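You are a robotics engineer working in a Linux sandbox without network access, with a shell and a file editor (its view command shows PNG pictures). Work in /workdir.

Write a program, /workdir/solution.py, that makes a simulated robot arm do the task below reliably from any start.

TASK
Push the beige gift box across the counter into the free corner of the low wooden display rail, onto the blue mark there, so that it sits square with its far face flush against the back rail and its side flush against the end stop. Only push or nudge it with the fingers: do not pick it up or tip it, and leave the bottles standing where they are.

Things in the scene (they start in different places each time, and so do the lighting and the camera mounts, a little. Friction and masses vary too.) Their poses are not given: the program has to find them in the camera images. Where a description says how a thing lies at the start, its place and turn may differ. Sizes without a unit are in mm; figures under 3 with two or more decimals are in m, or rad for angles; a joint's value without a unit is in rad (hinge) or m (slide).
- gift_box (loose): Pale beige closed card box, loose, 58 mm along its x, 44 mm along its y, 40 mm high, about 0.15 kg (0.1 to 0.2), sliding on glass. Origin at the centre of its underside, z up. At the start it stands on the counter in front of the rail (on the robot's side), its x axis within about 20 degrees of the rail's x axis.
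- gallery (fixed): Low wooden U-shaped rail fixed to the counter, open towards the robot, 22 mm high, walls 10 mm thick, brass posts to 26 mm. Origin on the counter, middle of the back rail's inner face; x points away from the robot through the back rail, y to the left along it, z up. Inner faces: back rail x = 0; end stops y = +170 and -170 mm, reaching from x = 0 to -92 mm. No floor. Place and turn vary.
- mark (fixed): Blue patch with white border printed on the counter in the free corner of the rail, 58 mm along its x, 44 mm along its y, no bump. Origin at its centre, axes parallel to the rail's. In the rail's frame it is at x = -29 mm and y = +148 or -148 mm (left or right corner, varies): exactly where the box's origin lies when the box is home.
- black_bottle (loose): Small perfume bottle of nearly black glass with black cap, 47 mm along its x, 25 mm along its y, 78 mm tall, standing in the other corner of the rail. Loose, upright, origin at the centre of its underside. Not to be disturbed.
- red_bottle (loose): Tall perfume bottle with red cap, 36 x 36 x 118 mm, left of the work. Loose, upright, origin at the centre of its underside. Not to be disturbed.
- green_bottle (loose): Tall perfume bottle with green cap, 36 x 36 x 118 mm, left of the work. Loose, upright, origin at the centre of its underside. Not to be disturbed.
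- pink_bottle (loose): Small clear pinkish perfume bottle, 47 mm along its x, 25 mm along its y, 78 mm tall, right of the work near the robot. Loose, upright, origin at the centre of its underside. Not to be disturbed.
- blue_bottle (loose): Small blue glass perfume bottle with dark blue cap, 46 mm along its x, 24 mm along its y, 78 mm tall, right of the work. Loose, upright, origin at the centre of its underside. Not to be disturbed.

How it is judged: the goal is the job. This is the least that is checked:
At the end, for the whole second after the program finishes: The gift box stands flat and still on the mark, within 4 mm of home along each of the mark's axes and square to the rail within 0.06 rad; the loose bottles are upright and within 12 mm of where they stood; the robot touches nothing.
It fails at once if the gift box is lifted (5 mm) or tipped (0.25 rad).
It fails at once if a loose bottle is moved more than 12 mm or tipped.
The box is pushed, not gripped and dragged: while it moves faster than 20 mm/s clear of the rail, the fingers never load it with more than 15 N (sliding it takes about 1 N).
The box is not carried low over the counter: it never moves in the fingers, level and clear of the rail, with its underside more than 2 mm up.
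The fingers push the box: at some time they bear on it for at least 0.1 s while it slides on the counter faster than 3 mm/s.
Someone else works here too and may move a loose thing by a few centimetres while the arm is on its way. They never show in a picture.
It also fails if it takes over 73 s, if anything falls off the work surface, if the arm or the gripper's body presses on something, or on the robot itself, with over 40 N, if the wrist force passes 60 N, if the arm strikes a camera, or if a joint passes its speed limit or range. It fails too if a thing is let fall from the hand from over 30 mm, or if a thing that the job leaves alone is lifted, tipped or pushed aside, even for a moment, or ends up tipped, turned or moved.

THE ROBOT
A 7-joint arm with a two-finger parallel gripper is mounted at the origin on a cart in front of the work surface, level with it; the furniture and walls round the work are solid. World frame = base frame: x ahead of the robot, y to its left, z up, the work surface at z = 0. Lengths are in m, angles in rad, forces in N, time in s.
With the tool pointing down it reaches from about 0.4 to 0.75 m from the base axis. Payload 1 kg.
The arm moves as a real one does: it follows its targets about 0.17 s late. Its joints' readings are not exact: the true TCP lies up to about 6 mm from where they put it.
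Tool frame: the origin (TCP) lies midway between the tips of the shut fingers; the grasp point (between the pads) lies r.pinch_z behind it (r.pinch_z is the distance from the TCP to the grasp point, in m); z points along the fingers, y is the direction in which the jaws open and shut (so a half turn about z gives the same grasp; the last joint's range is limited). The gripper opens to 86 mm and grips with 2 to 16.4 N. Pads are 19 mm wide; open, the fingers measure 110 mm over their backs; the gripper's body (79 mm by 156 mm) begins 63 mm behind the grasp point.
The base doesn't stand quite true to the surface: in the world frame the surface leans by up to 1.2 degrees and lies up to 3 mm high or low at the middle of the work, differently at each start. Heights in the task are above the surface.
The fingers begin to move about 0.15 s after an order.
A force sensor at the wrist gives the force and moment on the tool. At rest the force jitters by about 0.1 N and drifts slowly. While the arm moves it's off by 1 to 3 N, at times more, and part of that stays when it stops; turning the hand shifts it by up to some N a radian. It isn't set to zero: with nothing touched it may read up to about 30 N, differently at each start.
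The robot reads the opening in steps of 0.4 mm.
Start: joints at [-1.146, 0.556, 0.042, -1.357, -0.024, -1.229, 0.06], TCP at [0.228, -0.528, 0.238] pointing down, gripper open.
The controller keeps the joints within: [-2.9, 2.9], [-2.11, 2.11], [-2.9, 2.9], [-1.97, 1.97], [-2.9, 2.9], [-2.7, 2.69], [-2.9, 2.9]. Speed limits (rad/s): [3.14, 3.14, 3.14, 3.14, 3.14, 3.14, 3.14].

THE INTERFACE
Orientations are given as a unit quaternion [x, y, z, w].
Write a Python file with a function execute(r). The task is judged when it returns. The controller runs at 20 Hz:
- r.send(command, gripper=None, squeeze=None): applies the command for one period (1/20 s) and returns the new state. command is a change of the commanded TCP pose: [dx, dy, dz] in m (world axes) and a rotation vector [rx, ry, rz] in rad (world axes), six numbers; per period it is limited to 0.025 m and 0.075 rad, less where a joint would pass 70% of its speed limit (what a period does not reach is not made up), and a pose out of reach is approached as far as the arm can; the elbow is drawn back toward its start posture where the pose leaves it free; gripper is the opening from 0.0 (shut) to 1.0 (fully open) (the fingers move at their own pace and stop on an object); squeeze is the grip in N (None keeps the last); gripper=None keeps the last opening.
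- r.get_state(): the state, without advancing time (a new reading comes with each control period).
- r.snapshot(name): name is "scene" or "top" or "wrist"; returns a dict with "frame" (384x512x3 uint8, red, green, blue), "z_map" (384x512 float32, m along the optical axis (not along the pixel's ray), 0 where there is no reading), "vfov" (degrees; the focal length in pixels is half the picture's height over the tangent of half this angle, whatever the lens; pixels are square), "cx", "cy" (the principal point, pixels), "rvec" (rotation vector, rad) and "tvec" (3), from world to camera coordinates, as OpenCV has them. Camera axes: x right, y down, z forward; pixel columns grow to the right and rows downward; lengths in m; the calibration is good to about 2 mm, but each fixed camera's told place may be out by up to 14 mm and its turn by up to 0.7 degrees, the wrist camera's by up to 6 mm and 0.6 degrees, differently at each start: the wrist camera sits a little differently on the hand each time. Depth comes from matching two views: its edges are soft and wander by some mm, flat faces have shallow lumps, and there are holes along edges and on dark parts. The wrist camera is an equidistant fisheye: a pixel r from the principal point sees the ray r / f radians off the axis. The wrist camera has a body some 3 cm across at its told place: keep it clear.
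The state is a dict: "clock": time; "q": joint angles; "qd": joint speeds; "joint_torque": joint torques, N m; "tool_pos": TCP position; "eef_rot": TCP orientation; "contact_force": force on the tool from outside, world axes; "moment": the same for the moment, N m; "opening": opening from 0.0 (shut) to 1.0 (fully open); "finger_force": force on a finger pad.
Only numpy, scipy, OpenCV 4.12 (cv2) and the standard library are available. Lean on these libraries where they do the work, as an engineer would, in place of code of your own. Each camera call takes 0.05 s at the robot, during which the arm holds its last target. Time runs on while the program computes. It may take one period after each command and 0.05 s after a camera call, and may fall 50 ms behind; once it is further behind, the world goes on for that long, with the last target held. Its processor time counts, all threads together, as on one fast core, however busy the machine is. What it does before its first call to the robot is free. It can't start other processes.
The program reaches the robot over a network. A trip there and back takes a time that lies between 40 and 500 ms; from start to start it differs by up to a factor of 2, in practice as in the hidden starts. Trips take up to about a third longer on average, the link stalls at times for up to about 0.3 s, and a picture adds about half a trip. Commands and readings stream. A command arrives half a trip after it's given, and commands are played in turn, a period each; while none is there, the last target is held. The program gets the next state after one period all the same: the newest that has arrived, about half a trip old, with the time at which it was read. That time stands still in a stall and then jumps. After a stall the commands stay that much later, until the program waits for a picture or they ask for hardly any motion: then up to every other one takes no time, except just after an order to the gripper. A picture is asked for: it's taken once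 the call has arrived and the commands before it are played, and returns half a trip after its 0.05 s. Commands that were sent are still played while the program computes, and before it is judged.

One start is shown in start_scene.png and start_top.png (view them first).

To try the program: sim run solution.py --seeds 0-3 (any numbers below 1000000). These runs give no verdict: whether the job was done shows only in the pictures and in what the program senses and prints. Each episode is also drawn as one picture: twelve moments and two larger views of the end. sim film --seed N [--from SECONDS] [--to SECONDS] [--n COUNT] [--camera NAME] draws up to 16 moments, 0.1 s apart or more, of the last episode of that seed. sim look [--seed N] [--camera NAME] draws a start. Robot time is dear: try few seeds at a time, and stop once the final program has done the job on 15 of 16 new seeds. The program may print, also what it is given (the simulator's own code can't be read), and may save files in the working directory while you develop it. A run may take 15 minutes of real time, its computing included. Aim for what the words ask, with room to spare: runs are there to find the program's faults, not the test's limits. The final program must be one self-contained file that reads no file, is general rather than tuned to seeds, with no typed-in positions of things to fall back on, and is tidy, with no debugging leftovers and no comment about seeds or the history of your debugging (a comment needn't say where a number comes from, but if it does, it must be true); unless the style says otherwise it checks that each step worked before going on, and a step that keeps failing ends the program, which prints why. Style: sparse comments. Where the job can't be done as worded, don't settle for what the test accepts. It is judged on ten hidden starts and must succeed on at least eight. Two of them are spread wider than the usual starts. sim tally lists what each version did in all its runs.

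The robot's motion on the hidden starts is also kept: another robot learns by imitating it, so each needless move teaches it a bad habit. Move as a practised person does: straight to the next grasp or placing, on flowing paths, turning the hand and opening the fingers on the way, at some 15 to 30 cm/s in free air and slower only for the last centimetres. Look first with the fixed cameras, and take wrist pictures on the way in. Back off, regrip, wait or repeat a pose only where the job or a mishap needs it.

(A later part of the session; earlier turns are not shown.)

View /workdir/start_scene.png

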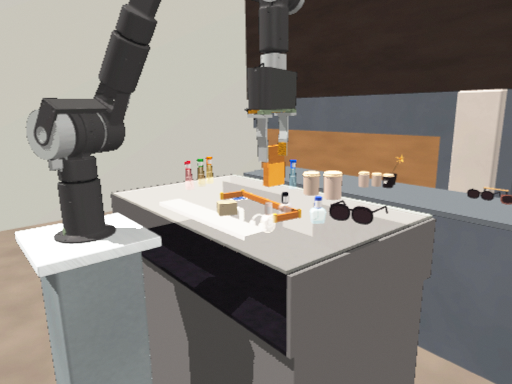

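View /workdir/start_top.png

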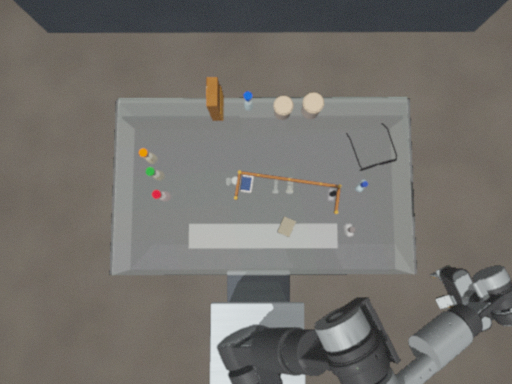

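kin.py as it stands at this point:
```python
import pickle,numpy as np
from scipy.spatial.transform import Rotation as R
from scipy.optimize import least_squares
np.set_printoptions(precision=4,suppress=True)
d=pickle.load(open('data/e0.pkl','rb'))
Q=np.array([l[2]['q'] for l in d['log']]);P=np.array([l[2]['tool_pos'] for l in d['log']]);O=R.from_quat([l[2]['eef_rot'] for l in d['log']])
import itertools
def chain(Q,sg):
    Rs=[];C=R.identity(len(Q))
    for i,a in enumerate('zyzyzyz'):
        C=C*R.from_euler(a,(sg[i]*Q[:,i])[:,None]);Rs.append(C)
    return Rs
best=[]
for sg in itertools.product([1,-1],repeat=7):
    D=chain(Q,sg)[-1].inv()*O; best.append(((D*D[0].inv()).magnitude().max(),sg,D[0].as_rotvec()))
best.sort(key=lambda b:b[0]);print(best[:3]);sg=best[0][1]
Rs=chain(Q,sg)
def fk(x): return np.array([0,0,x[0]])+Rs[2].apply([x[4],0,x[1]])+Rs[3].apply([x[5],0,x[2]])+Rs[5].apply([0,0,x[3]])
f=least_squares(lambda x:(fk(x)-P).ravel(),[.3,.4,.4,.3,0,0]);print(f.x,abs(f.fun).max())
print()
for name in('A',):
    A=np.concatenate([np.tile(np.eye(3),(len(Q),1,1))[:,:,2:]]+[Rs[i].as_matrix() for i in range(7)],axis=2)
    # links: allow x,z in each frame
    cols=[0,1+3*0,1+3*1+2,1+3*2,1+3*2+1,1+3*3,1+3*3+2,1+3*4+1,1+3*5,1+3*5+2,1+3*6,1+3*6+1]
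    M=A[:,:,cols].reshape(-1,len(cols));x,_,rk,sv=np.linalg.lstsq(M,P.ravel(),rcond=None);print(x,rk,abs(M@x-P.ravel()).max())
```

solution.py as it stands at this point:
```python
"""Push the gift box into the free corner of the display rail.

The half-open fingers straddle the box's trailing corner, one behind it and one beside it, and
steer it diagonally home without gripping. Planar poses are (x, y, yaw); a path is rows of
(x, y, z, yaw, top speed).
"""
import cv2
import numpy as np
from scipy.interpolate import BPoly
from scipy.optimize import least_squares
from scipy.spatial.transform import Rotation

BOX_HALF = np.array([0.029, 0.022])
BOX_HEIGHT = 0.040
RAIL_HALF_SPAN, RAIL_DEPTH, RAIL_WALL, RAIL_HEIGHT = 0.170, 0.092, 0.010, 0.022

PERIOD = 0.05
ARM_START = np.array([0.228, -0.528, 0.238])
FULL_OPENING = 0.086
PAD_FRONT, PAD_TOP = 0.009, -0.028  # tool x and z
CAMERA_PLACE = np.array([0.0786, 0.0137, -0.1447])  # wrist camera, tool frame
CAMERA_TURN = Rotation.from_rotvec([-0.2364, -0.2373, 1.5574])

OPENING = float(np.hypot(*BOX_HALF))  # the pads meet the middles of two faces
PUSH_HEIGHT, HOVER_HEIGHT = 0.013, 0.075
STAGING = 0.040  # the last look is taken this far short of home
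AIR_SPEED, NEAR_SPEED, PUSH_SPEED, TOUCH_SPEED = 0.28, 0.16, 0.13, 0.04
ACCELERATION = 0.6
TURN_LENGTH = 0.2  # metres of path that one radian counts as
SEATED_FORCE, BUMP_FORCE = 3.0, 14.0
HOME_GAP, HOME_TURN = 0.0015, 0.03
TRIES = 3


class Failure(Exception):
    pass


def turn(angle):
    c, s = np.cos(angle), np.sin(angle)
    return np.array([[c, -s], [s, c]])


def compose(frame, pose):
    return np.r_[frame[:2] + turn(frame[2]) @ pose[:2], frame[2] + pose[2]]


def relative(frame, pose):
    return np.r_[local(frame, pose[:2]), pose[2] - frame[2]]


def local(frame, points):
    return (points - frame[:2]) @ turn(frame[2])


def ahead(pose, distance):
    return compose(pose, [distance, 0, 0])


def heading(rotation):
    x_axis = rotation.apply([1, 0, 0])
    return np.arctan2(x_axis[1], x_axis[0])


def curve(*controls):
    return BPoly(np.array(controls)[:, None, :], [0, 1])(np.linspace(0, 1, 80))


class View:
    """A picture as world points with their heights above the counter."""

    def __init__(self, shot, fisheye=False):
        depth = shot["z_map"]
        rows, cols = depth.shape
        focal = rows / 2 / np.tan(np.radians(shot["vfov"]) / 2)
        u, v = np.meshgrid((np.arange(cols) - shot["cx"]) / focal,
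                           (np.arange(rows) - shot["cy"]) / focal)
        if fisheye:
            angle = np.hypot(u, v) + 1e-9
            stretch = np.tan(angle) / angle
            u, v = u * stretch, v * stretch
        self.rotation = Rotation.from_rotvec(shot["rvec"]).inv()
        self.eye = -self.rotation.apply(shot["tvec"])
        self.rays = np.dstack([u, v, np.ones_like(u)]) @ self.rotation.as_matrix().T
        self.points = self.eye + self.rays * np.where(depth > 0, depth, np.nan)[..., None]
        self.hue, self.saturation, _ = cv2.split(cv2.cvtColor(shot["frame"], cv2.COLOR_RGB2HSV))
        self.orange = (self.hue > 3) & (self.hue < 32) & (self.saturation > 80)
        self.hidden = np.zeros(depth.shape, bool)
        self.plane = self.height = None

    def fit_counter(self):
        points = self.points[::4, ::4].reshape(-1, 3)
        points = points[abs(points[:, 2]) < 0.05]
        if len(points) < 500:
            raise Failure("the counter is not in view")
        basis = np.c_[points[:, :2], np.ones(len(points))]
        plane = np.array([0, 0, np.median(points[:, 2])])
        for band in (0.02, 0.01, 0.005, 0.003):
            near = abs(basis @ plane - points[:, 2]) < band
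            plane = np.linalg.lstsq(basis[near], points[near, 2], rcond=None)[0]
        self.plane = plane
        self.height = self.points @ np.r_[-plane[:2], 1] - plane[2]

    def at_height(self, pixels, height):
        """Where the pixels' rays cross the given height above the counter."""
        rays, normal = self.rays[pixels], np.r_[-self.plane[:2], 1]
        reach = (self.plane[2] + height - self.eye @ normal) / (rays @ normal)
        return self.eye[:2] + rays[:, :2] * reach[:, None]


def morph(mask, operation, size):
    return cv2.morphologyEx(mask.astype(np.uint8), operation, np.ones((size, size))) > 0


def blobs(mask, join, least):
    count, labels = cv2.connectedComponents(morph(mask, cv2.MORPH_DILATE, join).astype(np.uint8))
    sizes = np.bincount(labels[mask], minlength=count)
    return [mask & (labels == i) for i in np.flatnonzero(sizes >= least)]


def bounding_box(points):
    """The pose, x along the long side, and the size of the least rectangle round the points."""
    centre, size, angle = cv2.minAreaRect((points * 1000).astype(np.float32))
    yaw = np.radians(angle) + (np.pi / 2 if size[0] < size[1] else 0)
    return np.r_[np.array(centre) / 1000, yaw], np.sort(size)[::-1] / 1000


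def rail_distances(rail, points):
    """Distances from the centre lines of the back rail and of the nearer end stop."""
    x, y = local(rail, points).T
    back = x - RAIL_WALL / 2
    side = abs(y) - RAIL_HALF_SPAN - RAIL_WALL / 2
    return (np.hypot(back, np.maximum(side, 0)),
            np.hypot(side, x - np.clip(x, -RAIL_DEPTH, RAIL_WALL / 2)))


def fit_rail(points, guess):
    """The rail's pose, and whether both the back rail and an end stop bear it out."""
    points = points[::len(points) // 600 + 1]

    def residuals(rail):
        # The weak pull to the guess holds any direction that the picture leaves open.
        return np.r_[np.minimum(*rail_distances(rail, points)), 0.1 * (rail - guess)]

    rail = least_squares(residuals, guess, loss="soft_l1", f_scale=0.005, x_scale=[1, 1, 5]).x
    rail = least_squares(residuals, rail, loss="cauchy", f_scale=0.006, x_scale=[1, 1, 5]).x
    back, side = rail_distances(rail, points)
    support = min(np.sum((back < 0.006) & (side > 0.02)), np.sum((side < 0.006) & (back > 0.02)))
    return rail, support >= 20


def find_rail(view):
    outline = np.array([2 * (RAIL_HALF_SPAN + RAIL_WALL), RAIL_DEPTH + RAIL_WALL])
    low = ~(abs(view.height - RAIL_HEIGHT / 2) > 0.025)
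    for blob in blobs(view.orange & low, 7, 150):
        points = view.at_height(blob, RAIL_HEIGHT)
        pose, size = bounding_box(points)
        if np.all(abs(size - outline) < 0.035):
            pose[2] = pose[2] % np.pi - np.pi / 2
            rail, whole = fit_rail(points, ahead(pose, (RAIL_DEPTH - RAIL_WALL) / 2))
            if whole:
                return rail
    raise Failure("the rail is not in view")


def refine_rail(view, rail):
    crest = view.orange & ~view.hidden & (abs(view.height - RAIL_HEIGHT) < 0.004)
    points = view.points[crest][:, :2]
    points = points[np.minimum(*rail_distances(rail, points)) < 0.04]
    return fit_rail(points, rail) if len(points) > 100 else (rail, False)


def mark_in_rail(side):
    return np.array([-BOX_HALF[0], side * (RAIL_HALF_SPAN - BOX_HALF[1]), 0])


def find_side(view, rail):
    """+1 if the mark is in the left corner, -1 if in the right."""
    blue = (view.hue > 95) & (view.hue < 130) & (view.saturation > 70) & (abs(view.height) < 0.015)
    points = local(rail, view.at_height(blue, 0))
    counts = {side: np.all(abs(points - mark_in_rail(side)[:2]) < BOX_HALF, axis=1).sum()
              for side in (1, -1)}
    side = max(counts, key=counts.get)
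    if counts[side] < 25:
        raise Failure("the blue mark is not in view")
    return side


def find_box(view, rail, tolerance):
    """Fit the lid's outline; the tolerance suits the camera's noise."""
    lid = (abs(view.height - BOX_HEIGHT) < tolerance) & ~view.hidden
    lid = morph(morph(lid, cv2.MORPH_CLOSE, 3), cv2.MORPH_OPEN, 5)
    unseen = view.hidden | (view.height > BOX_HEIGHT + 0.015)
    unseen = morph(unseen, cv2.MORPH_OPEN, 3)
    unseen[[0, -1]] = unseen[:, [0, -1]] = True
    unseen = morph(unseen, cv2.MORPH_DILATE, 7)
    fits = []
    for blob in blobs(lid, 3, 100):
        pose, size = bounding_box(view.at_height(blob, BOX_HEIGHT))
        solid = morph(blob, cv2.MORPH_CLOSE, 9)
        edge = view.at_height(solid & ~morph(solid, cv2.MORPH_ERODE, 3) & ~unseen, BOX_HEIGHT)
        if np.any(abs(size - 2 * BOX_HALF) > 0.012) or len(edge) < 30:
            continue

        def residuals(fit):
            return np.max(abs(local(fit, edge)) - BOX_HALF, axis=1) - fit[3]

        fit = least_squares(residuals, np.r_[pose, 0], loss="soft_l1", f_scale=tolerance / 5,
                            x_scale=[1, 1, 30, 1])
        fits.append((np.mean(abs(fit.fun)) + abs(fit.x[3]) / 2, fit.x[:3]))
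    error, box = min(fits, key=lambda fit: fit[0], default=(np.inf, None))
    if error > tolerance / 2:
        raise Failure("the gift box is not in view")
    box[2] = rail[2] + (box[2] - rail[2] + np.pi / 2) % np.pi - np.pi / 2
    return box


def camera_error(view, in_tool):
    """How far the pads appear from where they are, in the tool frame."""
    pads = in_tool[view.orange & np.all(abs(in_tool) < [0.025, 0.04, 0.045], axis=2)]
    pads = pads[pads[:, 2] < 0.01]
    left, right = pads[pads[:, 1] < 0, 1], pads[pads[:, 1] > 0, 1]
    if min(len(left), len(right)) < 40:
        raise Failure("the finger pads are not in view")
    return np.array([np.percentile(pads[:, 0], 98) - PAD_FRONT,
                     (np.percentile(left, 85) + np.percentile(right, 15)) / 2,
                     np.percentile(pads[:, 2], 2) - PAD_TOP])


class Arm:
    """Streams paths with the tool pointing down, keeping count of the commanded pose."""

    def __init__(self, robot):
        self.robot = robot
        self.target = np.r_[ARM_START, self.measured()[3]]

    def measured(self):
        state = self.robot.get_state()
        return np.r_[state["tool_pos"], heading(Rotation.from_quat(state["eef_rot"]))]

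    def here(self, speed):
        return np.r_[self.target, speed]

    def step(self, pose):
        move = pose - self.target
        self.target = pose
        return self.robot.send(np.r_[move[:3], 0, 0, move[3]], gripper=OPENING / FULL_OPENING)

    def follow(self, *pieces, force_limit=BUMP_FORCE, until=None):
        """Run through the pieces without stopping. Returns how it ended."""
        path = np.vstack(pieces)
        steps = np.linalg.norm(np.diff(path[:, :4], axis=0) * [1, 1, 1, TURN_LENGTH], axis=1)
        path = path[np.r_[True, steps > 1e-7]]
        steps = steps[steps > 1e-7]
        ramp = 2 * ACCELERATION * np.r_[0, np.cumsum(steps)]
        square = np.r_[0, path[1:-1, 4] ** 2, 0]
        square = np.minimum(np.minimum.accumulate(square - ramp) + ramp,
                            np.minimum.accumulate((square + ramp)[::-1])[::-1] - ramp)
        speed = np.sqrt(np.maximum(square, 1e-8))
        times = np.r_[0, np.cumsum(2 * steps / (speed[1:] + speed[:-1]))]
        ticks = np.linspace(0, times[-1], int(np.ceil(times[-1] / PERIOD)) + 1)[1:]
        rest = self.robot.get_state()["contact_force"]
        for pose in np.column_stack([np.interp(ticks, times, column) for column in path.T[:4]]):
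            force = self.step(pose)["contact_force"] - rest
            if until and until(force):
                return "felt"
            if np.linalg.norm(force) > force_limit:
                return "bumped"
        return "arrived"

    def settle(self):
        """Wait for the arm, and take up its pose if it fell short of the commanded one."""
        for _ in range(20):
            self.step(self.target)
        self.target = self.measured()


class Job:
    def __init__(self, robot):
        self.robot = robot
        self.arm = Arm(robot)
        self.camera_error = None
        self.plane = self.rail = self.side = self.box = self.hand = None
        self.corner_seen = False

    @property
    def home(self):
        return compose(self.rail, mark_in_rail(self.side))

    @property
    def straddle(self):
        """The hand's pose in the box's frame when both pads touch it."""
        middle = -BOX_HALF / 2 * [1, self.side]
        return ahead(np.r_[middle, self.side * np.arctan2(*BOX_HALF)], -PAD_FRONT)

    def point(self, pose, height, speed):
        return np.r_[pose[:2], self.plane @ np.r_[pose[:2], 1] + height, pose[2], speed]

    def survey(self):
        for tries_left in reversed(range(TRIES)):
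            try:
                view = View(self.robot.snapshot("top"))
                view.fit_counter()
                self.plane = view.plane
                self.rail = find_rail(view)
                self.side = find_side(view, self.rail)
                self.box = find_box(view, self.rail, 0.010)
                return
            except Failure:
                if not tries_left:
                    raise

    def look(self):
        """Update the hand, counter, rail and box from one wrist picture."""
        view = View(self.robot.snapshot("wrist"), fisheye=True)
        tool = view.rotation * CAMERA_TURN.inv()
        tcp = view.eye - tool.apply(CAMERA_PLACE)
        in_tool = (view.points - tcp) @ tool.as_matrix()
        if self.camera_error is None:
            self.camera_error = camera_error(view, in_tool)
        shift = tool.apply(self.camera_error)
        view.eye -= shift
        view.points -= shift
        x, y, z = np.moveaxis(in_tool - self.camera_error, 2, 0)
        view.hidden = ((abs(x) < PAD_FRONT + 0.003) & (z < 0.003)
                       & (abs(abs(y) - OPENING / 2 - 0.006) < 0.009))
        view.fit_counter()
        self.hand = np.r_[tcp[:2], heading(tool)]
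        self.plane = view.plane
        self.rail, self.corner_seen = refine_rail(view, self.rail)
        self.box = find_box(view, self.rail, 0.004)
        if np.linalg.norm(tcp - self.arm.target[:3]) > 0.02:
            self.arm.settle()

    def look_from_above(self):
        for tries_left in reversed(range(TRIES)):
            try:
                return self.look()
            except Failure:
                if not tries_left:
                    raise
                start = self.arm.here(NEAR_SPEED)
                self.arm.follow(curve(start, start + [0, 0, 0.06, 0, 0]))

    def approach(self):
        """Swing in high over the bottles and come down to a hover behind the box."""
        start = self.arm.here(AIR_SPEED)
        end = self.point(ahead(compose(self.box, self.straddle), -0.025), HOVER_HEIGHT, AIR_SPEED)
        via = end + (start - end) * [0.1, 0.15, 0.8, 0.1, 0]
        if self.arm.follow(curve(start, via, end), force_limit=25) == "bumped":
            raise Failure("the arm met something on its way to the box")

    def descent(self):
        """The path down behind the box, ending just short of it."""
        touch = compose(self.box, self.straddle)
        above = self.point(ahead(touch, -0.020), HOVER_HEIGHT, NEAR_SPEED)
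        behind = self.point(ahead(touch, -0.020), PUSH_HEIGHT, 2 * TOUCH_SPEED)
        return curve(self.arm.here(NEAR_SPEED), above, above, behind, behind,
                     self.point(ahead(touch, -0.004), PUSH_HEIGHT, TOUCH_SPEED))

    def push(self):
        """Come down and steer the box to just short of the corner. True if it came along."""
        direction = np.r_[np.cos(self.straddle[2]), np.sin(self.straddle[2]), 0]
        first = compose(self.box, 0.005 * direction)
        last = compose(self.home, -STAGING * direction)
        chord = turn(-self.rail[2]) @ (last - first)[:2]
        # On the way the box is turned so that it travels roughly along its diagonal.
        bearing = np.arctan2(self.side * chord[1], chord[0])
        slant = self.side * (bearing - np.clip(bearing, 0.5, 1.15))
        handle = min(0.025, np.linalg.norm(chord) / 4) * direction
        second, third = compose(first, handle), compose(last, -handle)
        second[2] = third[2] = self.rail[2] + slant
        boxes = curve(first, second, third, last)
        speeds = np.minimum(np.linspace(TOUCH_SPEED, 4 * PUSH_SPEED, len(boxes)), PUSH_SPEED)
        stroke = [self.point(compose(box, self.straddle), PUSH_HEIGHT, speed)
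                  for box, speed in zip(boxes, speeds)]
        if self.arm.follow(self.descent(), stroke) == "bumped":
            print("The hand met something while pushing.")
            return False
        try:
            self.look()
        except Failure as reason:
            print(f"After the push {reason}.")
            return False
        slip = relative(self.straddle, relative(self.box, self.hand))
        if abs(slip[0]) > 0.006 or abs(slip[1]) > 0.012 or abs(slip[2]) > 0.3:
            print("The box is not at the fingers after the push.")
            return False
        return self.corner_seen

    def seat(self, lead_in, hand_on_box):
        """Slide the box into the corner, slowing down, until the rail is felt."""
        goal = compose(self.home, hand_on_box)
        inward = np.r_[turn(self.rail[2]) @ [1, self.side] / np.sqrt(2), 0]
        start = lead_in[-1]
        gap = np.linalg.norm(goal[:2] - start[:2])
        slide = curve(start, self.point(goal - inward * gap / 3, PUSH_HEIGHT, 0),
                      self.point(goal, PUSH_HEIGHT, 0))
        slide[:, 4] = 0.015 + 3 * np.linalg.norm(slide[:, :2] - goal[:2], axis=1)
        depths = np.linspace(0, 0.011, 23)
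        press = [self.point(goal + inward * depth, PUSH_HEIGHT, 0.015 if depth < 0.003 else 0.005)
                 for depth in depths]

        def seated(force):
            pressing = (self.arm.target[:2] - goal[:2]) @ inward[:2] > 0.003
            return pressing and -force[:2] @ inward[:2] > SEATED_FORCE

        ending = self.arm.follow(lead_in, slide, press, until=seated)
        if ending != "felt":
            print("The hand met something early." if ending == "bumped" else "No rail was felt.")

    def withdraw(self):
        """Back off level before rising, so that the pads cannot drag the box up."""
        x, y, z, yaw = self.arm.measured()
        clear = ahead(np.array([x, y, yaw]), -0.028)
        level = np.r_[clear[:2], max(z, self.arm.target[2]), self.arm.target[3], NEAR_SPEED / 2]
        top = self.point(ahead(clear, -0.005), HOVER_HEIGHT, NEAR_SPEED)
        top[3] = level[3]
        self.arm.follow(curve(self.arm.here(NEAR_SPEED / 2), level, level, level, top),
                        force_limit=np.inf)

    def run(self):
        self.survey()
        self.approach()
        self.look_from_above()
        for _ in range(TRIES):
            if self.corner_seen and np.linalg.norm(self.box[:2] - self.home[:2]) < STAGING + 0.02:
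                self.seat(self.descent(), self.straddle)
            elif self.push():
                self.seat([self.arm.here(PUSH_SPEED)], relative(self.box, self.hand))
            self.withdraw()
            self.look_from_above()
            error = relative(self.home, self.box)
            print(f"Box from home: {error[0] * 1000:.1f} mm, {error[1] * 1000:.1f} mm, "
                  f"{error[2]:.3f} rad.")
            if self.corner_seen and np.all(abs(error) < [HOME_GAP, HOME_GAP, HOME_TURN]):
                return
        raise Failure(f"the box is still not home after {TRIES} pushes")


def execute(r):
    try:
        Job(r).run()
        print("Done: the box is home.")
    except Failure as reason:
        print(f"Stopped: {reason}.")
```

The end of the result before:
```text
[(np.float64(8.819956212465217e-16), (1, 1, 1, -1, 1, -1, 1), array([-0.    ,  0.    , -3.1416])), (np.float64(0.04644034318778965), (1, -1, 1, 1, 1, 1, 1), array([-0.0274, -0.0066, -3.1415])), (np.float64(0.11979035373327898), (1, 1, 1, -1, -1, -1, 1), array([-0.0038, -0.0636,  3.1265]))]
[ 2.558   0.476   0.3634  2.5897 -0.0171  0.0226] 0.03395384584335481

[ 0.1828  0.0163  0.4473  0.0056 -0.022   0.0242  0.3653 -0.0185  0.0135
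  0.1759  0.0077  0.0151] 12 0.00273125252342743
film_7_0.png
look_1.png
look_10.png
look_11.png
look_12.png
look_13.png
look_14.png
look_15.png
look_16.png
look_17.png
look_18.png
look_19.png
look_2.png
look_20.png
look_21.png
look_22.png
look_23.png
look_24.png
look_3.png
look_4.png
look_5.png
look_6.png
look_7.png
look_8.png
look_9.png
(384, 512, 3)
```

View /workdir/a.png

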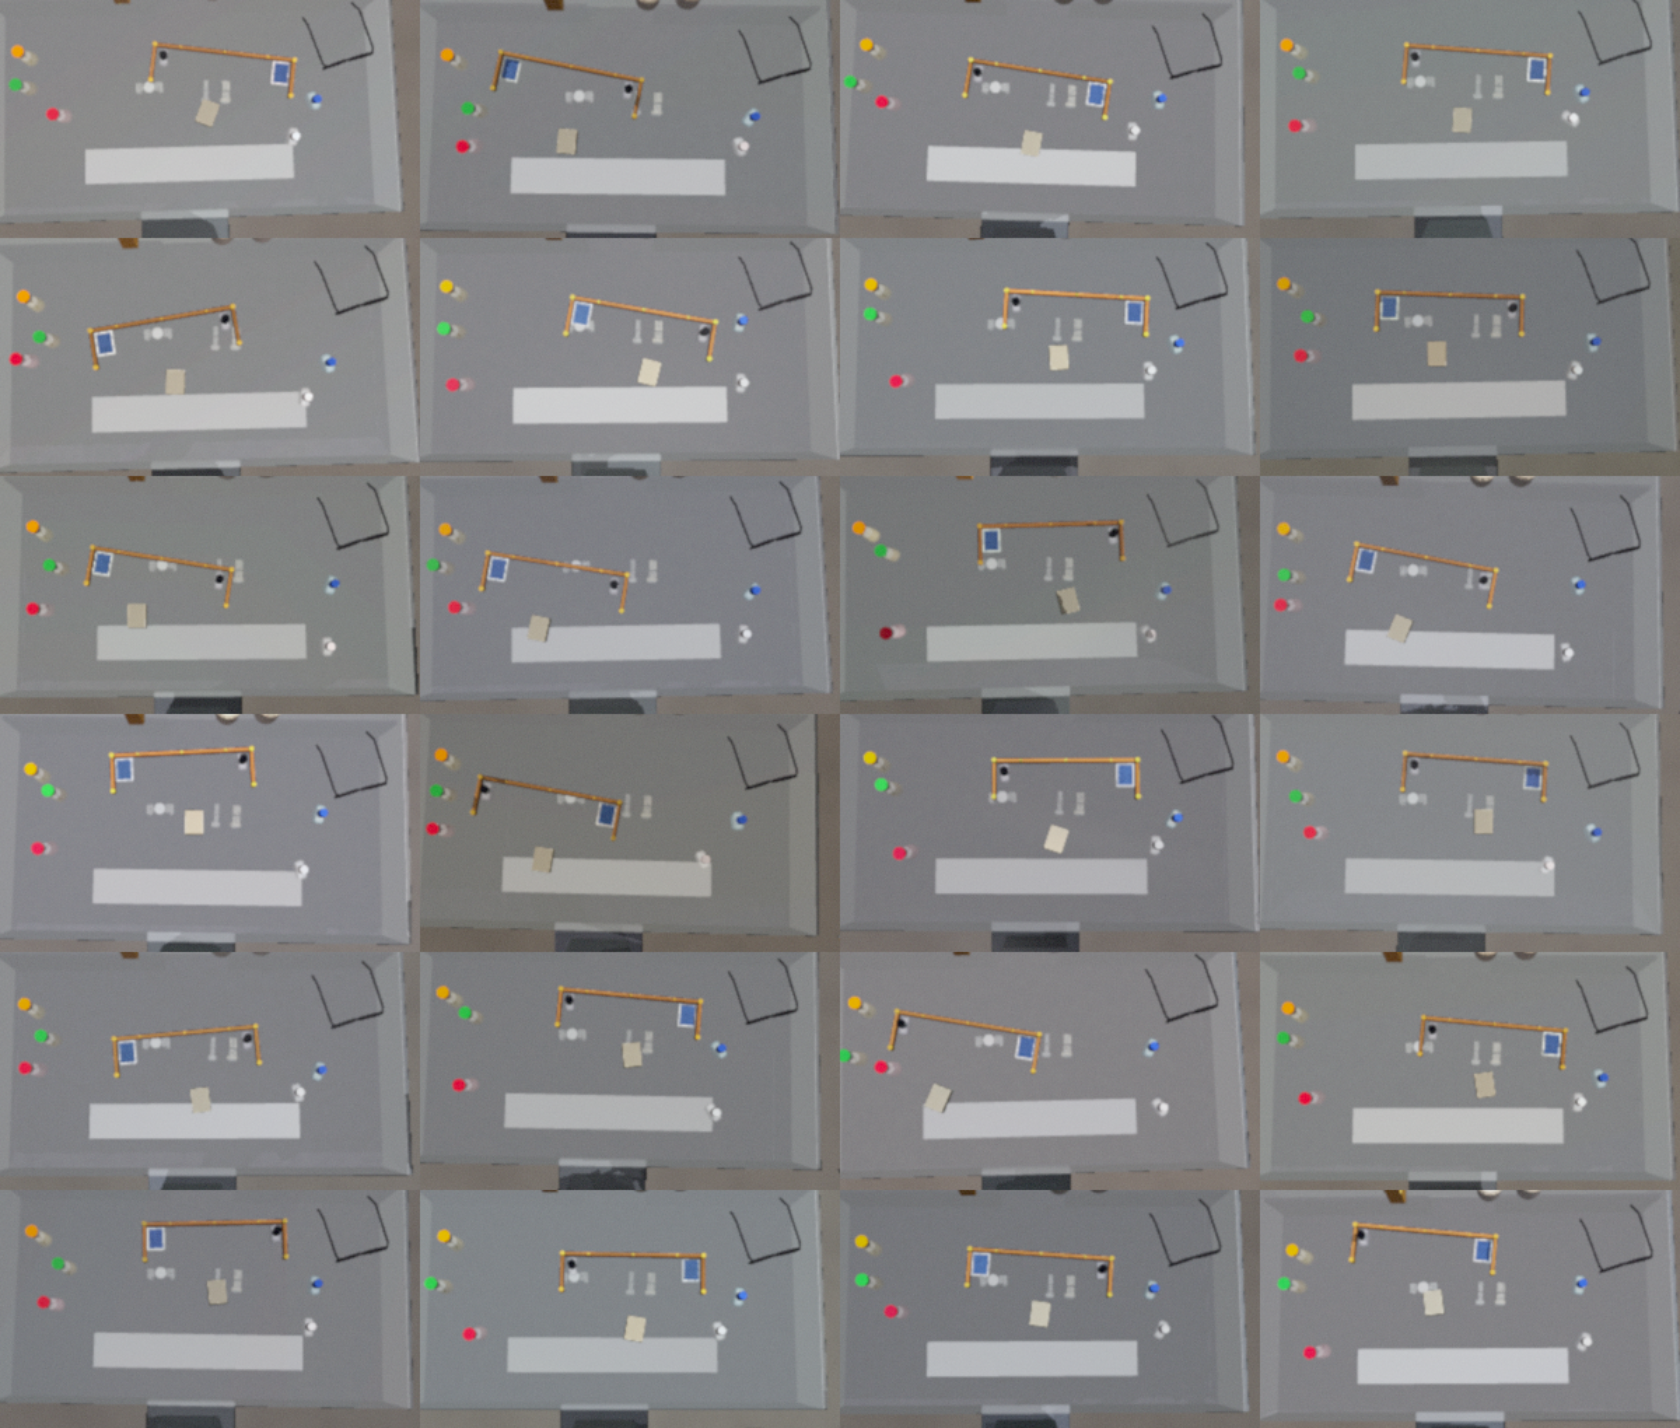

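```bash
cd /workdir; cat >> kin.py <<'E'
print()
names=['h']+[f'{i+1}{a}' for i in range(7) for a in 'xyz']
keep=[n for n in names if n not in('1z','1y','2z','3y','4z','5y','6z')]
idx=[names.index(n) for n in keep]
M=A[:,:,idx].reshape(-1,len(idx));x,_,rk,sv=np.linalg.lstsq(M,P.ravel(),rcond=None);print(dict(zip(keep,x.round(4).tolist())),rk,abs(M@x-P.ravel()).max())
E
python3 kin.py | tail -1
```

```text
{'h': 0.2822, '1x': 0.0, '2x': -0.0, '2y': 0.0943, '3x': 0.0, '3z': 0.4531, '4x': 0.0, '4y': -0.0725, '5x': 0.0, '5z': 0.3519, '6x': 0.0, '6y': -0.0459, '7x': 0.0, '7y': 0.0, '7z': 0.3092} 15 1.3322676295501878e-15
```

```bash
cd /workdir; python3 - <<'E'
s=open('solution.py').read()
def rep(a,b):
    global s
    assert s.count(a)==1,a
    s=s.replace(a,b)
rep('''FULL_OPENING = 0.086
''','''TOOL_DOWN = Rotation.from_euler("x", np.pi)
WRIST_TO_TCP, LEAST_WRIST_RADIUS = 0.309, 0.462
PIVOT = np.array([0, 0, 0.025])  # the hand leans about a point this far above the TCP
MAX_LEAN = 0.4
FULL_OPENING = 0.086
''')
rep("0.013, 0.075","0.013, 0.085")
rep('''def heading(rotation):
    x_axis = rotation.apply([1, 0, 0])
    return np.arctan2(x_axis[1], x_axis[0])
''','''def leaned(pose):
    """TCP and rotation for an upright (x, y, z, yaw), leaning where the elbow cannot fold more."""
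    radius = np.hypot(pose[0], pose[1])
    shortfall = 0.008 * np.logaddexp(0, (LEAST_WRIST_RADIUS - radius) / 0.008)
    angle = min(shortfall / (WRIST_TO_TCP - PIVOT[2]), MAX_LEAN)
    lean = Rotation.from_rotvec(np.array([-pose[1], pose[0], 0]) * angle / radius)
    return (pose[:3] + PIVOT - lean.apply(PIVOT),
            lean * Rotation.from_euler("z", pose[3]) * TOOL_DOWN)


def upright(tcp, rotation):
    """The inverse of leaned."""
    _, _, z, w = (rotation * TOOL_DOWN.inv()).as_quat(canonical=True)
    return np.r_[tcp - rotation.apply(PIVOT) - PIVOT, 2 * np.arctan2(z, w)]
''')
rep('"""Streams paths with the tool pointing down, keeping count of the commanded pose."""','"""Streams paths, keeping count of the commanded pose."""')
rep('''np.r_[state["tool_pos"], heading(Rotation.from_quat(state["eef_rot"]))]''','''upright(state["tool_pos"], Rotation.from_quat(state["eef_rot"]))''')
rep('''        move = pose - self.target
        self.target = pose
        return self.robot.send(np.r_[move[:3], 0, 0, move[3]], gripper=OPENING / FULL_OPENING)
''','''        (tcp, rotation), (next_tcp, next_rotation) = leaned(self.target), leaned(pose)
        self.target = pose
        command = np.r_[next_tcp - tcp, (next_rotation * rotation.inv()).as_rotvec()]
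        return self.robot.send(command, gripper=OPENING / FULL_OPENING)
''')
rep('''        self.hand = np.r_[tcp[:2], heading(tool)]
''','''        hand = upright(tcp, tool)
        self.hand = hand[[0, 1, 3]]
''')
rep("np.linalg.norm(tcp - self.arm.target[:3])","np.linalg.norm(hand[:3] - self.arm.target[:3])")
open('solution.py','w').write(s)
E
cat > dev_tail.py <<'E'


import pickle, time
_execute = execute
class _Rec:
    def __init__(s, r): s.r=r; s.log=[]; s.shots=[]; s.job=None
    def get_state(s): return s.r.get_state()
    def send(s, c, **k):
        st=s.r.send(c, **k); s.log.append((s.job.arm.target.copy(), st)); return st
    def snapshot(s, n):
        d=s.r.snapshot(n); s.shots.append((n,d,len(s.log))); return d
def execute(r):
    np.set_printoptions(precision=1,suppress=True)
    rec=_Rec(r); j=Job(rec); rec.job=j; lk=j.look; sv=j.survey; notes=[]
    K=[1000,1000,57.3]
    def look():
        try: lk()
        except Failure as e: print('look failed',e); raise
        print('t%.1f'%r.get_state()['clock'],'box',j.box*K,'home',j.home*K,j.corner_seen,'rel',relative(j.home,j.box)*K,'slip',relative(j.straddle,relative(j.box,j.hand))*K)
        notes.append((j.box.copy(),j.rail.copy(),j.plane.copy()))
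    def survey():
        sv(); print('top  box',j.box*K,'home',j.home*K,'side',j.side,'rel',relative(j.home,j.box)*K); notes.append((j.box.copy(),j.rail.copy(),j.plane.copy()))
    j.look=look; j.survey=survey
    try: j.run(); print('Done')
    except Failure as e: print('Stopped',e)
    q=np.array([l[1]['q'] for l in rec.log])
    print('cam',j.camera_error*1000,'q4min %.3f'%q[:,3].min(),'ff %.1f'%max(l[1]['finger_force'] for l in rec.log))
    name='data/r%d.pkl'%round(1e5*abs(notes[0][0][0]+notes[0][0][1])); print(name)
    pickle.dump(dict(log=rec.log,shots=rec.shots,notes=notes,side=j.side,cam=j.camera_error),open(name,'wb'))
E
cat solution.py dev_tail.py > dev.py; sim run dev.py --seeds 12,14,26
```

```text
seed 12: ran (11.14 s)
  peaks (forces smoothed over 0.04 s; joint_speed as a share of its limit): {'wrist_N': 8.06, 'joint_speed': 0.21}
  printed:
    top  box [436.2  -6.5  -7.5] home [ 561.2 -167.5   -7.7] side -1 rel [-145.5  142.7    0.2]
    t3.4 box [435.1 -20.5  -9.1] home [ 561.2 -167.5   -7.7] False rel [-144.7  128.7   -1.4] slip [-32.1   3.3   1.7]
    t6.4 box [ 535.3 -128.2   -9.4] home [ 561.3 -180.3   -7.8] True rel [-32.9  48.1  -1.6] slip [-0.1 -0.1  1.4]
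    t9.8 box [ 562.7 -181.1   -8.2] home [ 563.7 -181.1   -7.4] True rel [-1.  -0.2 -0.8] slip [-31.9  -2.5   1.8]
    Box from home: -1.0 mm, -0.2 mm, -0.014 rad.
    Done
    cam [ 2.1 -0.1 -4.6] q4min -1.933 ff 3.0
    data/r42968.pkl
seed 14: ran (11.88 s)
  peaks (forces smoothed over 0.04 s; joint_speed as a share of its limit): {'wrist_N': 8.35, 'joint_speed': 0.2}
  printed:
    top  box [449.4  45.8  -4.2] home [545.9 219.3   8.6] side 1 rel [-121.5 -157.1  -12.8]
    t3.8 box [452.4  31.1  -3.2] home [552.  204.4   7.6] True rel [-121.7 -158.5  -10.8] slip [-16.9   8.8  -1.4]
    t7.0 box [528.2 163.2  15. ] home [553.4 201.2   7.7] True rel [-30.1 -34.3   7.3] slip [ 0.2  3.1 -7.3]
    t10.5 box [553.9 201.6   7.7] home [553.9 202.4   7.7] True rel [-0.1 -0.8  0. ] slip [-31.8   8.   -7.3]
    Box from home: -0.1 mm, -0.8 mm, 0.000 rad.
    Done
    cam [-2.3  1.7 -1.9] q4min -1.946 ff 3.1
    data/r49521.pkl
seed 26: ran (11.82 s)
  peaks (forces smoothed over 0.04 s; joint_speed as a share of its limit): {'wrist_N': 8.56, 'joint_speed': 0.21}
  printed:
    top  box [413.2 -26.8   3.1] home [534.4 155.    4.3] side 1 rel [-134.3 -172.3   -1.2]
    t3.7 box [430.6 -39.2   6.1] home [557.4 142.6   1.7] True rel [-132.2 -178.     4.4] slip [-24.8  19.5  -3.7]
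    t7.0 box [529.9 103.    8.6] home [551.8 142.5   3.9] True rel [-24.5 -37.9   4.8] slip [ 0.   3.3 -7.1]
    t10.4 box [551.9 143.3   3.8] home [551.6 143.4   4.2] True rel [ 0.3 -0.2 -0.4] slip [-32.    7.8  -7. ]
    Box from home: 0.3 mm, -0.2 mm, -0.006 rad.
    Done
    cam [-4.4 -0.9 -2.5] q4min -1.948 ff 3.1
    data/r38643.pkl
seed 12 drawn, picture: /workdir/pics/film_10_12.png
seed 14 drawn, picture: /workdir/pics/film_10_14.png
seed 26 drawn, picture: /workdir/pics/film_10_26.png
3 run
```

View /workdir/pics/film_10_26.png

```bash
cd /workdir; cat > v6.py <<'E'
import pickle,numpy as np,cv2,sys,solution as S
from scipy.spatial.transform import Rotation as R
np.set_printoptions(precision=1,suppress=True,linewidth=200)
rows=[]
for f in sys.argv[1:]:
    d=pickle.load(open(f,'rb'))
    ims=[s[1]['frame'][...,::-1] for s in d['shots']][:4]
    while len(ims)<4: ims.append(ims[0]*0)
    rows.append(np.hstack(ims))
cv2.imwrite('a.png',np.vstack(rows))
f0=d['log'][0][1]['contact_force'];sh=[s[2] for s in d['shots']];p=d['log'][0][0]
for i,(c,s) in enumerate(d['log']):
    if i in sh: print('shot')
    m=S.upright(s['tool_pos'],R.from_quat(s['eef_rot']))
    if i%2==0 and i>30: print(i,'%.2f'%s['clock'],c*[1000,1000,1000,57.3],'v%.0f'%(np.linalg.norm((c-p)[:3])*20000),m*[1000,1000,1000,57.3],s['contact_force']-f0,'%.1f'%(s['finger_force']))
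    p=c
E
python3 v6.py data/r42968.pkl data/r49521.pkl data/r38643.pkl
```

View /workdir/a.png

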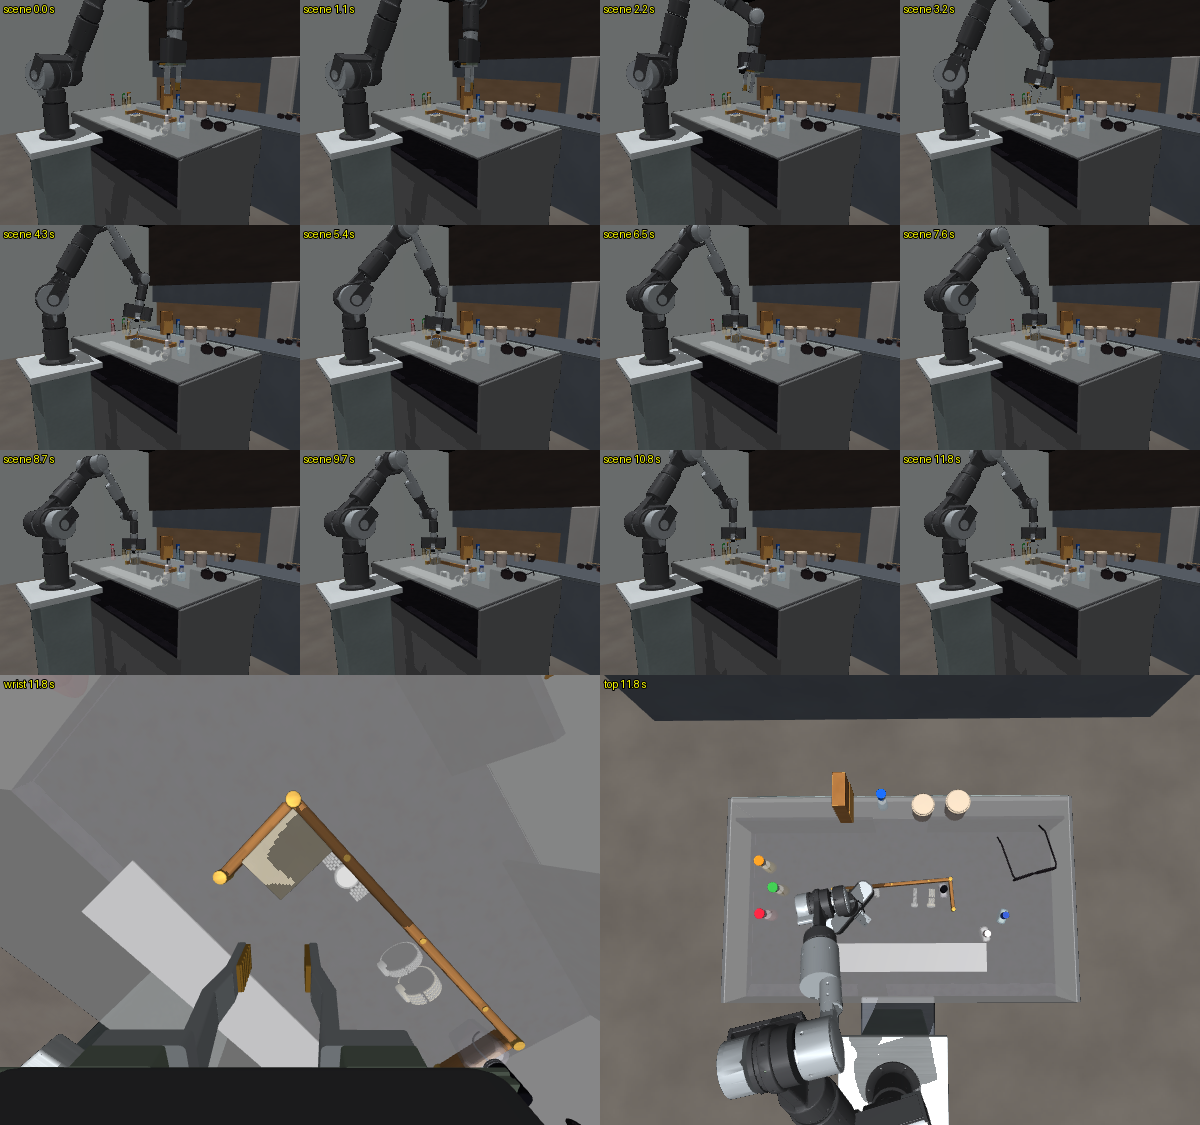

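```text
shot
32 1.96 [ 322.4 -253.3  194.4    9.3] v212 [ 293.2 -341.5  216.5  -14.7] [-0.4  0.8  0.3] 0.0
34 2.06 [ 328.9 -233.9  188.7   14.5] v213 [ 299.9 -322.2  212.5   -9.4] [-0.8  0.3  0.2] 0.0
36 2.17 [ 335.3 -214.5  182.4   19.7] v214 [ 307.2 -301.4  208.7   -3.7] [0.2 0.4 0.5] 0.0
38 2.26 [ 341.6 -195.2  175.4   24.8] v216 [ 313.6 -283.8  205.8    1.2] [-0.3 -0.8 -0.2] 0.0
40 2.35 [ 347.9 -175.9  167.5   29.8] v218 [ 320.  -266.3  202.7    6. ] [-0.5 -0.  -0.4] 0.0
42 2.46 [ 354.  -156.7  158.6   34.8] v221 [ 327.2 -245.3  196.7   11.6] [ 0.7 -0.1 -1.5] 0.0
44 2.53 [ 360.  -137.8  148.3   39.6] v225 [ 332.3 -230.9  192.3   15.5] [-0.3  0.6 -1.9] 0.0
46 2.63 [ 365.8 -119.1  136.5   44.2] v230 [ 338.4 -211.3  185.8   20.7] [ 1.  -0.9  0.4] 0.0
48 2.73 [ 371.1 -101.1  122.5   48.5] v235 [ 343.9 -193.6  179.2   25.3] [ 0.5  0.5 -0.1] 0.0
50 2.84 [375.3 -86.4 108.3  51.9] v198 [ 351.6 -171.3  169.6   31.2] [-0.5  0.4 -0.6] 0.0
52 2.97 [378.  -76.2  96.   54.1] v150 [ 359.7 -147.3  157.6   37.3] [-0.6  0.6  0.1] 0.0
54 3.06 [379.5 -70.   86.9  55.3] v97 [ 367.  -127.8  147.1   42. ] [0.3 0.6 0. ] 0.0
56 3.14 [380.1 -67.5  82.7  55.7] v32 [ 371.9 -112.3  136.6   45.7] [-1.1  0.5 -0.3] 0.0
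shot
58 3.73 [381.2 -67.1  81.3  56. ] v20 [381.9 -67.   84.5  55.9] [-0.2  0.3 -0.6] 0.0
60 3.82 [385.9 -69.2  81.5  56.7] v67 [381.4 -66.9  83.3  55.9] [-0.6  0.4  0. ] 0.0
62 3.92 [395.1 -73.3  78.1  57.9] v122 [381.1 -66.9  82.6  55.9] [-0.5  0.2  0.1] 0.0
64 4.03 [400.  -75.4  64.8  58.6] v142 [381.  -66.9  82.2  55.9] [-0.2  0.2 -0.2] 0.0
66 4.11 [401.5 -75.8  51.8  58.8] v128 [381.4 -67.2  81.9  56.1] [-0.5  0.4 -0.3] 0.0
68 4.22 [402.4 -75.7  40.1  58.9] v113 [385.1 -69.   81.   56.8] [-0.3  0.8 -0.3] 0.0
70 4.29 [403.  -75.1  29.8  58.9] v100 [390.2 -71.6  78.6  57.4] [ 0.7 -0.3  0.6] 0.0
72 4.41 [403.9 -74.   20.9  58.9] v87 [396.2 -74.1  67.9  58.2] [-0.4  0.2  1.1] 0.0
74 4.53 [405.3 -71.6  13.9  58.9] v73 [399.8 -75.1  54.2  58.6] [0.3 0.1 1.1] 0.0
76 4.61 [407.9 -67.3  10.7  58.9] v56 [401.2 -75.1  44.7  58.8] [-0.6  0.6  0. ] 0.0
78 4.68 [410.3 -63.3  10.4  58.9] v44 [402.1 -75.   37.3  58.8] [-0.5  0.7 -0.3] 0.0
80 4.83 [412.4 -59.9  10.3  58.9] v40 [403.3 -73.8  24.4  58.9] [-0.4  0.3 -0.4] 0.0
82 4.93 [414.4 -56.5  10.3  58.9] v40 [404.7 -71.4  16.6  58.9] [-0.7 -0.5 -0.3] 0.0
84 5.02 [416.4 -53.   10.2  58.6] v42 [406.1 -68.2  13.   59.1] [-0.2 -0.2 -0.7] 0.0
86 5.13 [419.5 -47.6  10.2  57.9] v69 [408.2 -63.6  11.2  59.1] [-0.6  0.2 -0.4] 0.0
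88 5.21 [424.4 -39.7  10.   57.2] v101 [409.9 -61.1  10.9  59. ] [-0.2  0.4 -0.6] 0.0
90 5.30 [431.  -29.4   9.9  56.6] v127 [412.5 -58.3  10.9  59. ] [-0.5 -0.4 -0.3] 0.1
92 5.41 [438.1 -18.7   9.8  56.1] v128 [415.1 -54.6  10.8  58.6] [-0.4 -0.5  0.1] 0.1
94 5.53 [445.3  -8.1   9.6  55.7] v128 [418.5 -49.   10.7  58. ] [-1.2 -0.2  1. ] 0.2
96 5.61 [452.5   2.5   9.5  55.4] v129 [422.4 -43.   10.5  57.4] [-1.  -1.1 -0.4] 0.2
98 5.72 [459.8  13.1   9.3  55.2] v129 [428.9 -32.7  10.3  56.8] [-1.5 -1.1  0. ] 0.1
100 5.83 [467.2  23.7   9.2  55. ] v129 [436.8 -20.4  10.2  56.3] [-0.4 -0.9 -0.8] 0.1
102 5.92 [474.5  34.3   9.   54.8] v129 [442.5 -11.7  10.1  56. ] [-0.5  0.2 -0.3] 0.1
104 6.02 [481.9  44.9   8.9  54.7] v129 [449.6  -1.2   9.9  55.6] [-0.8  0.   0.1] 0.2
106 6.10 [489.4  55.4   8.7  54.6] v129 [455.6   7.5   9.8  55.4] [-1.1 -0.5 -1.4] 0.2
108 6.22 [496.8  65.9   8.6  54.6] v129 [464.7  20.6   9.6  55.1] [-0.8  0.1 -0.4] 0.2
110 6.33 [504.3  76.5   8.4  54.5] v129 [472.6  31.1   9.4  54.9] [-0.5 -0.4  0.6] 0.2
112 6.42 [510.9  85.8   8.3  54.5] v103 [480.4  41.7   9.3  54.8] [ 0.5 -0.2 -0.2] 0.2
114 6.53 [514.3  90.6   8.2  54.5] v43 [487.4  52.1   9.1  54.6] [-0.  -0.1  1.2] 0.2
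shot
116 7.05 [515.   91.9   8.2  54.4] v13 [513.9  88.7   8.7  54.3] [-0.1 -0.5  0.2] 0.3
118 7.17 [516.5  96.6   8.5  53.5] v62 [514.4  89.1   8.8  54.3] [-0.4 -0.3 -0.4] 0.2
120 7.23 [519.2 104.1   8.9  52.1] v78 [514.6  89.4   8.8  54.3] [-0.6 -0.  -0.4] 0.2
122 7.37 [521.7 110.2   9.2  51.1] v62 [514.9  90.5   8.8  54.4] [-0.1 -0.5 -0.4] 0.2
124 7.48 [523.9 114.9   9.3  50.4] v49 [515.5  92.2   9.   54. ] [-0.6 -1.  -0.2] 0.2
126 7.58 [525.9 118.5   9.4  50. ] v39 [517.1  98.2   8.9  53.5] [-0.7 -0.8 -0.4] 0.2
128 7.66 [527.6 121.2   9.5  49.8] v30 [518.6 105.6   8.8  53. ] [-0.4  0.5 -0.2] 0.2
130 7.78 [529.  123.2   9.5  49.7] v23 [520.5 110.1   9.   51.7] [-0.6 -0.1 -0.8] 0.2
132 7.88 [530.2 124.6   9.5  49.6] v17 [522.9 114.1   9.4  50.9] [ 0.1  0.6 -0.5] 0.2
134 7.96 [531.2 125.7   9.5  49.6] v15 [524.5 117.2   9.5  50.5] [ 0.1  0.1 -1.8] 0.2
136 8.07 [532.1 126.8   9.5  49.6] v14 [526.4 120.2   9.7  50. ] [-0.  -0.1 -0.7] 0.2
138 8.18 [532.5 127.3   9.5  49.6] v5 [528.1 122.4   9.8  49.7] [-0.4 -0.2 -0.3] 0.2
140 8.28 [532.9 127.7   9.5  49.6] v5 [529.4 123.7   9.9  49.5] [-0.7 -0.2 -0.3] 0.2
142 8.37 [533.2 128.    9.5  49.6] v5 [530.4 124.2  10.1  49.4] [-0.6  0.3 -0.6] 0.2
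144 8.47 [533.5 128.4   9.5  49.6] v5 [530.9 124.1  10.1  49.4] [-1.6  0.  -0.3] 0.5
146 8.59 [533.8 128.8   9.5  49.6] v5 [531.1 124.1  10.   49.4] [-2.2 -1.1  0.5] 1.1
148 8.65 [534.2 129.2   9.5  49.6] v5 [531.  124.6  10.   49.5] [-2.9 -1.6  1. ] 1.4
150 8.78 [533.6 128.5   9.5  49.6] v22 [531.  125.9   9.9  49.6] [-4.  -2.3  2.2] 2.1
152 8.88 [530.2 124.5   9.6  49.6] v69 [531.1 126.4   9.9  49.6] [-5.3 -2.9  3.4] 2.7
154 8.99 [525.1 118.6   9.7  49.6] v78 [531.1 126.5   9.9  49.6] [-5.5 -3.2  3.8] 2.9
156 9.08 [520.  112.7  10.   49.6] v78 [531.1 126.5   9.9  49.6] [-5.7 -3.8  4.1] 3.0
158 9.18 [515.1 107.   12.2  49.6] v79 [531.2 126.6   9.9  49.7] [-5.7 -3.8  4.1] 3.0
160 9.28 [512.9 104.4  19.7  49.6] v86 [531.1 126.6   9.6  49.7] [-5.3 -2.1  6.2] 3.0
162 9.38 [512.1 103.5  29.   49.6] v96 [530.7 125.8   7.7  49.9] [ 0.1  0.4 -0.3] 0.0
164 9.46 [511.6 102.8  39.4  49.6] v107 [525.8 120.4   8.2  50. ] [-0.4 -0.   0.2] 0.0
166 9.54 [511.  102.2  51.   49.6] v120 [520.6 114.5   9.6  49.9] [-0.5  0.5  0.2] 0.0
168 9.68 [510.4 101.5  63.9  49.6] v133 [515.8 109.4  17.4  49.8] [-0.2  0.5 -0.6] 0.0
170 9.77 [509.9 100.9  75.2  49.6] v100 [514.3 107.8  24.7  49.8] [-0.6  0.5  0.5] 0.0
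172 9.88 [509.7 100.6  80.1  49.6] v32 [513.  105.3  35.5  49.7] [-0.2 -0.2 -0.4] 0.0
```

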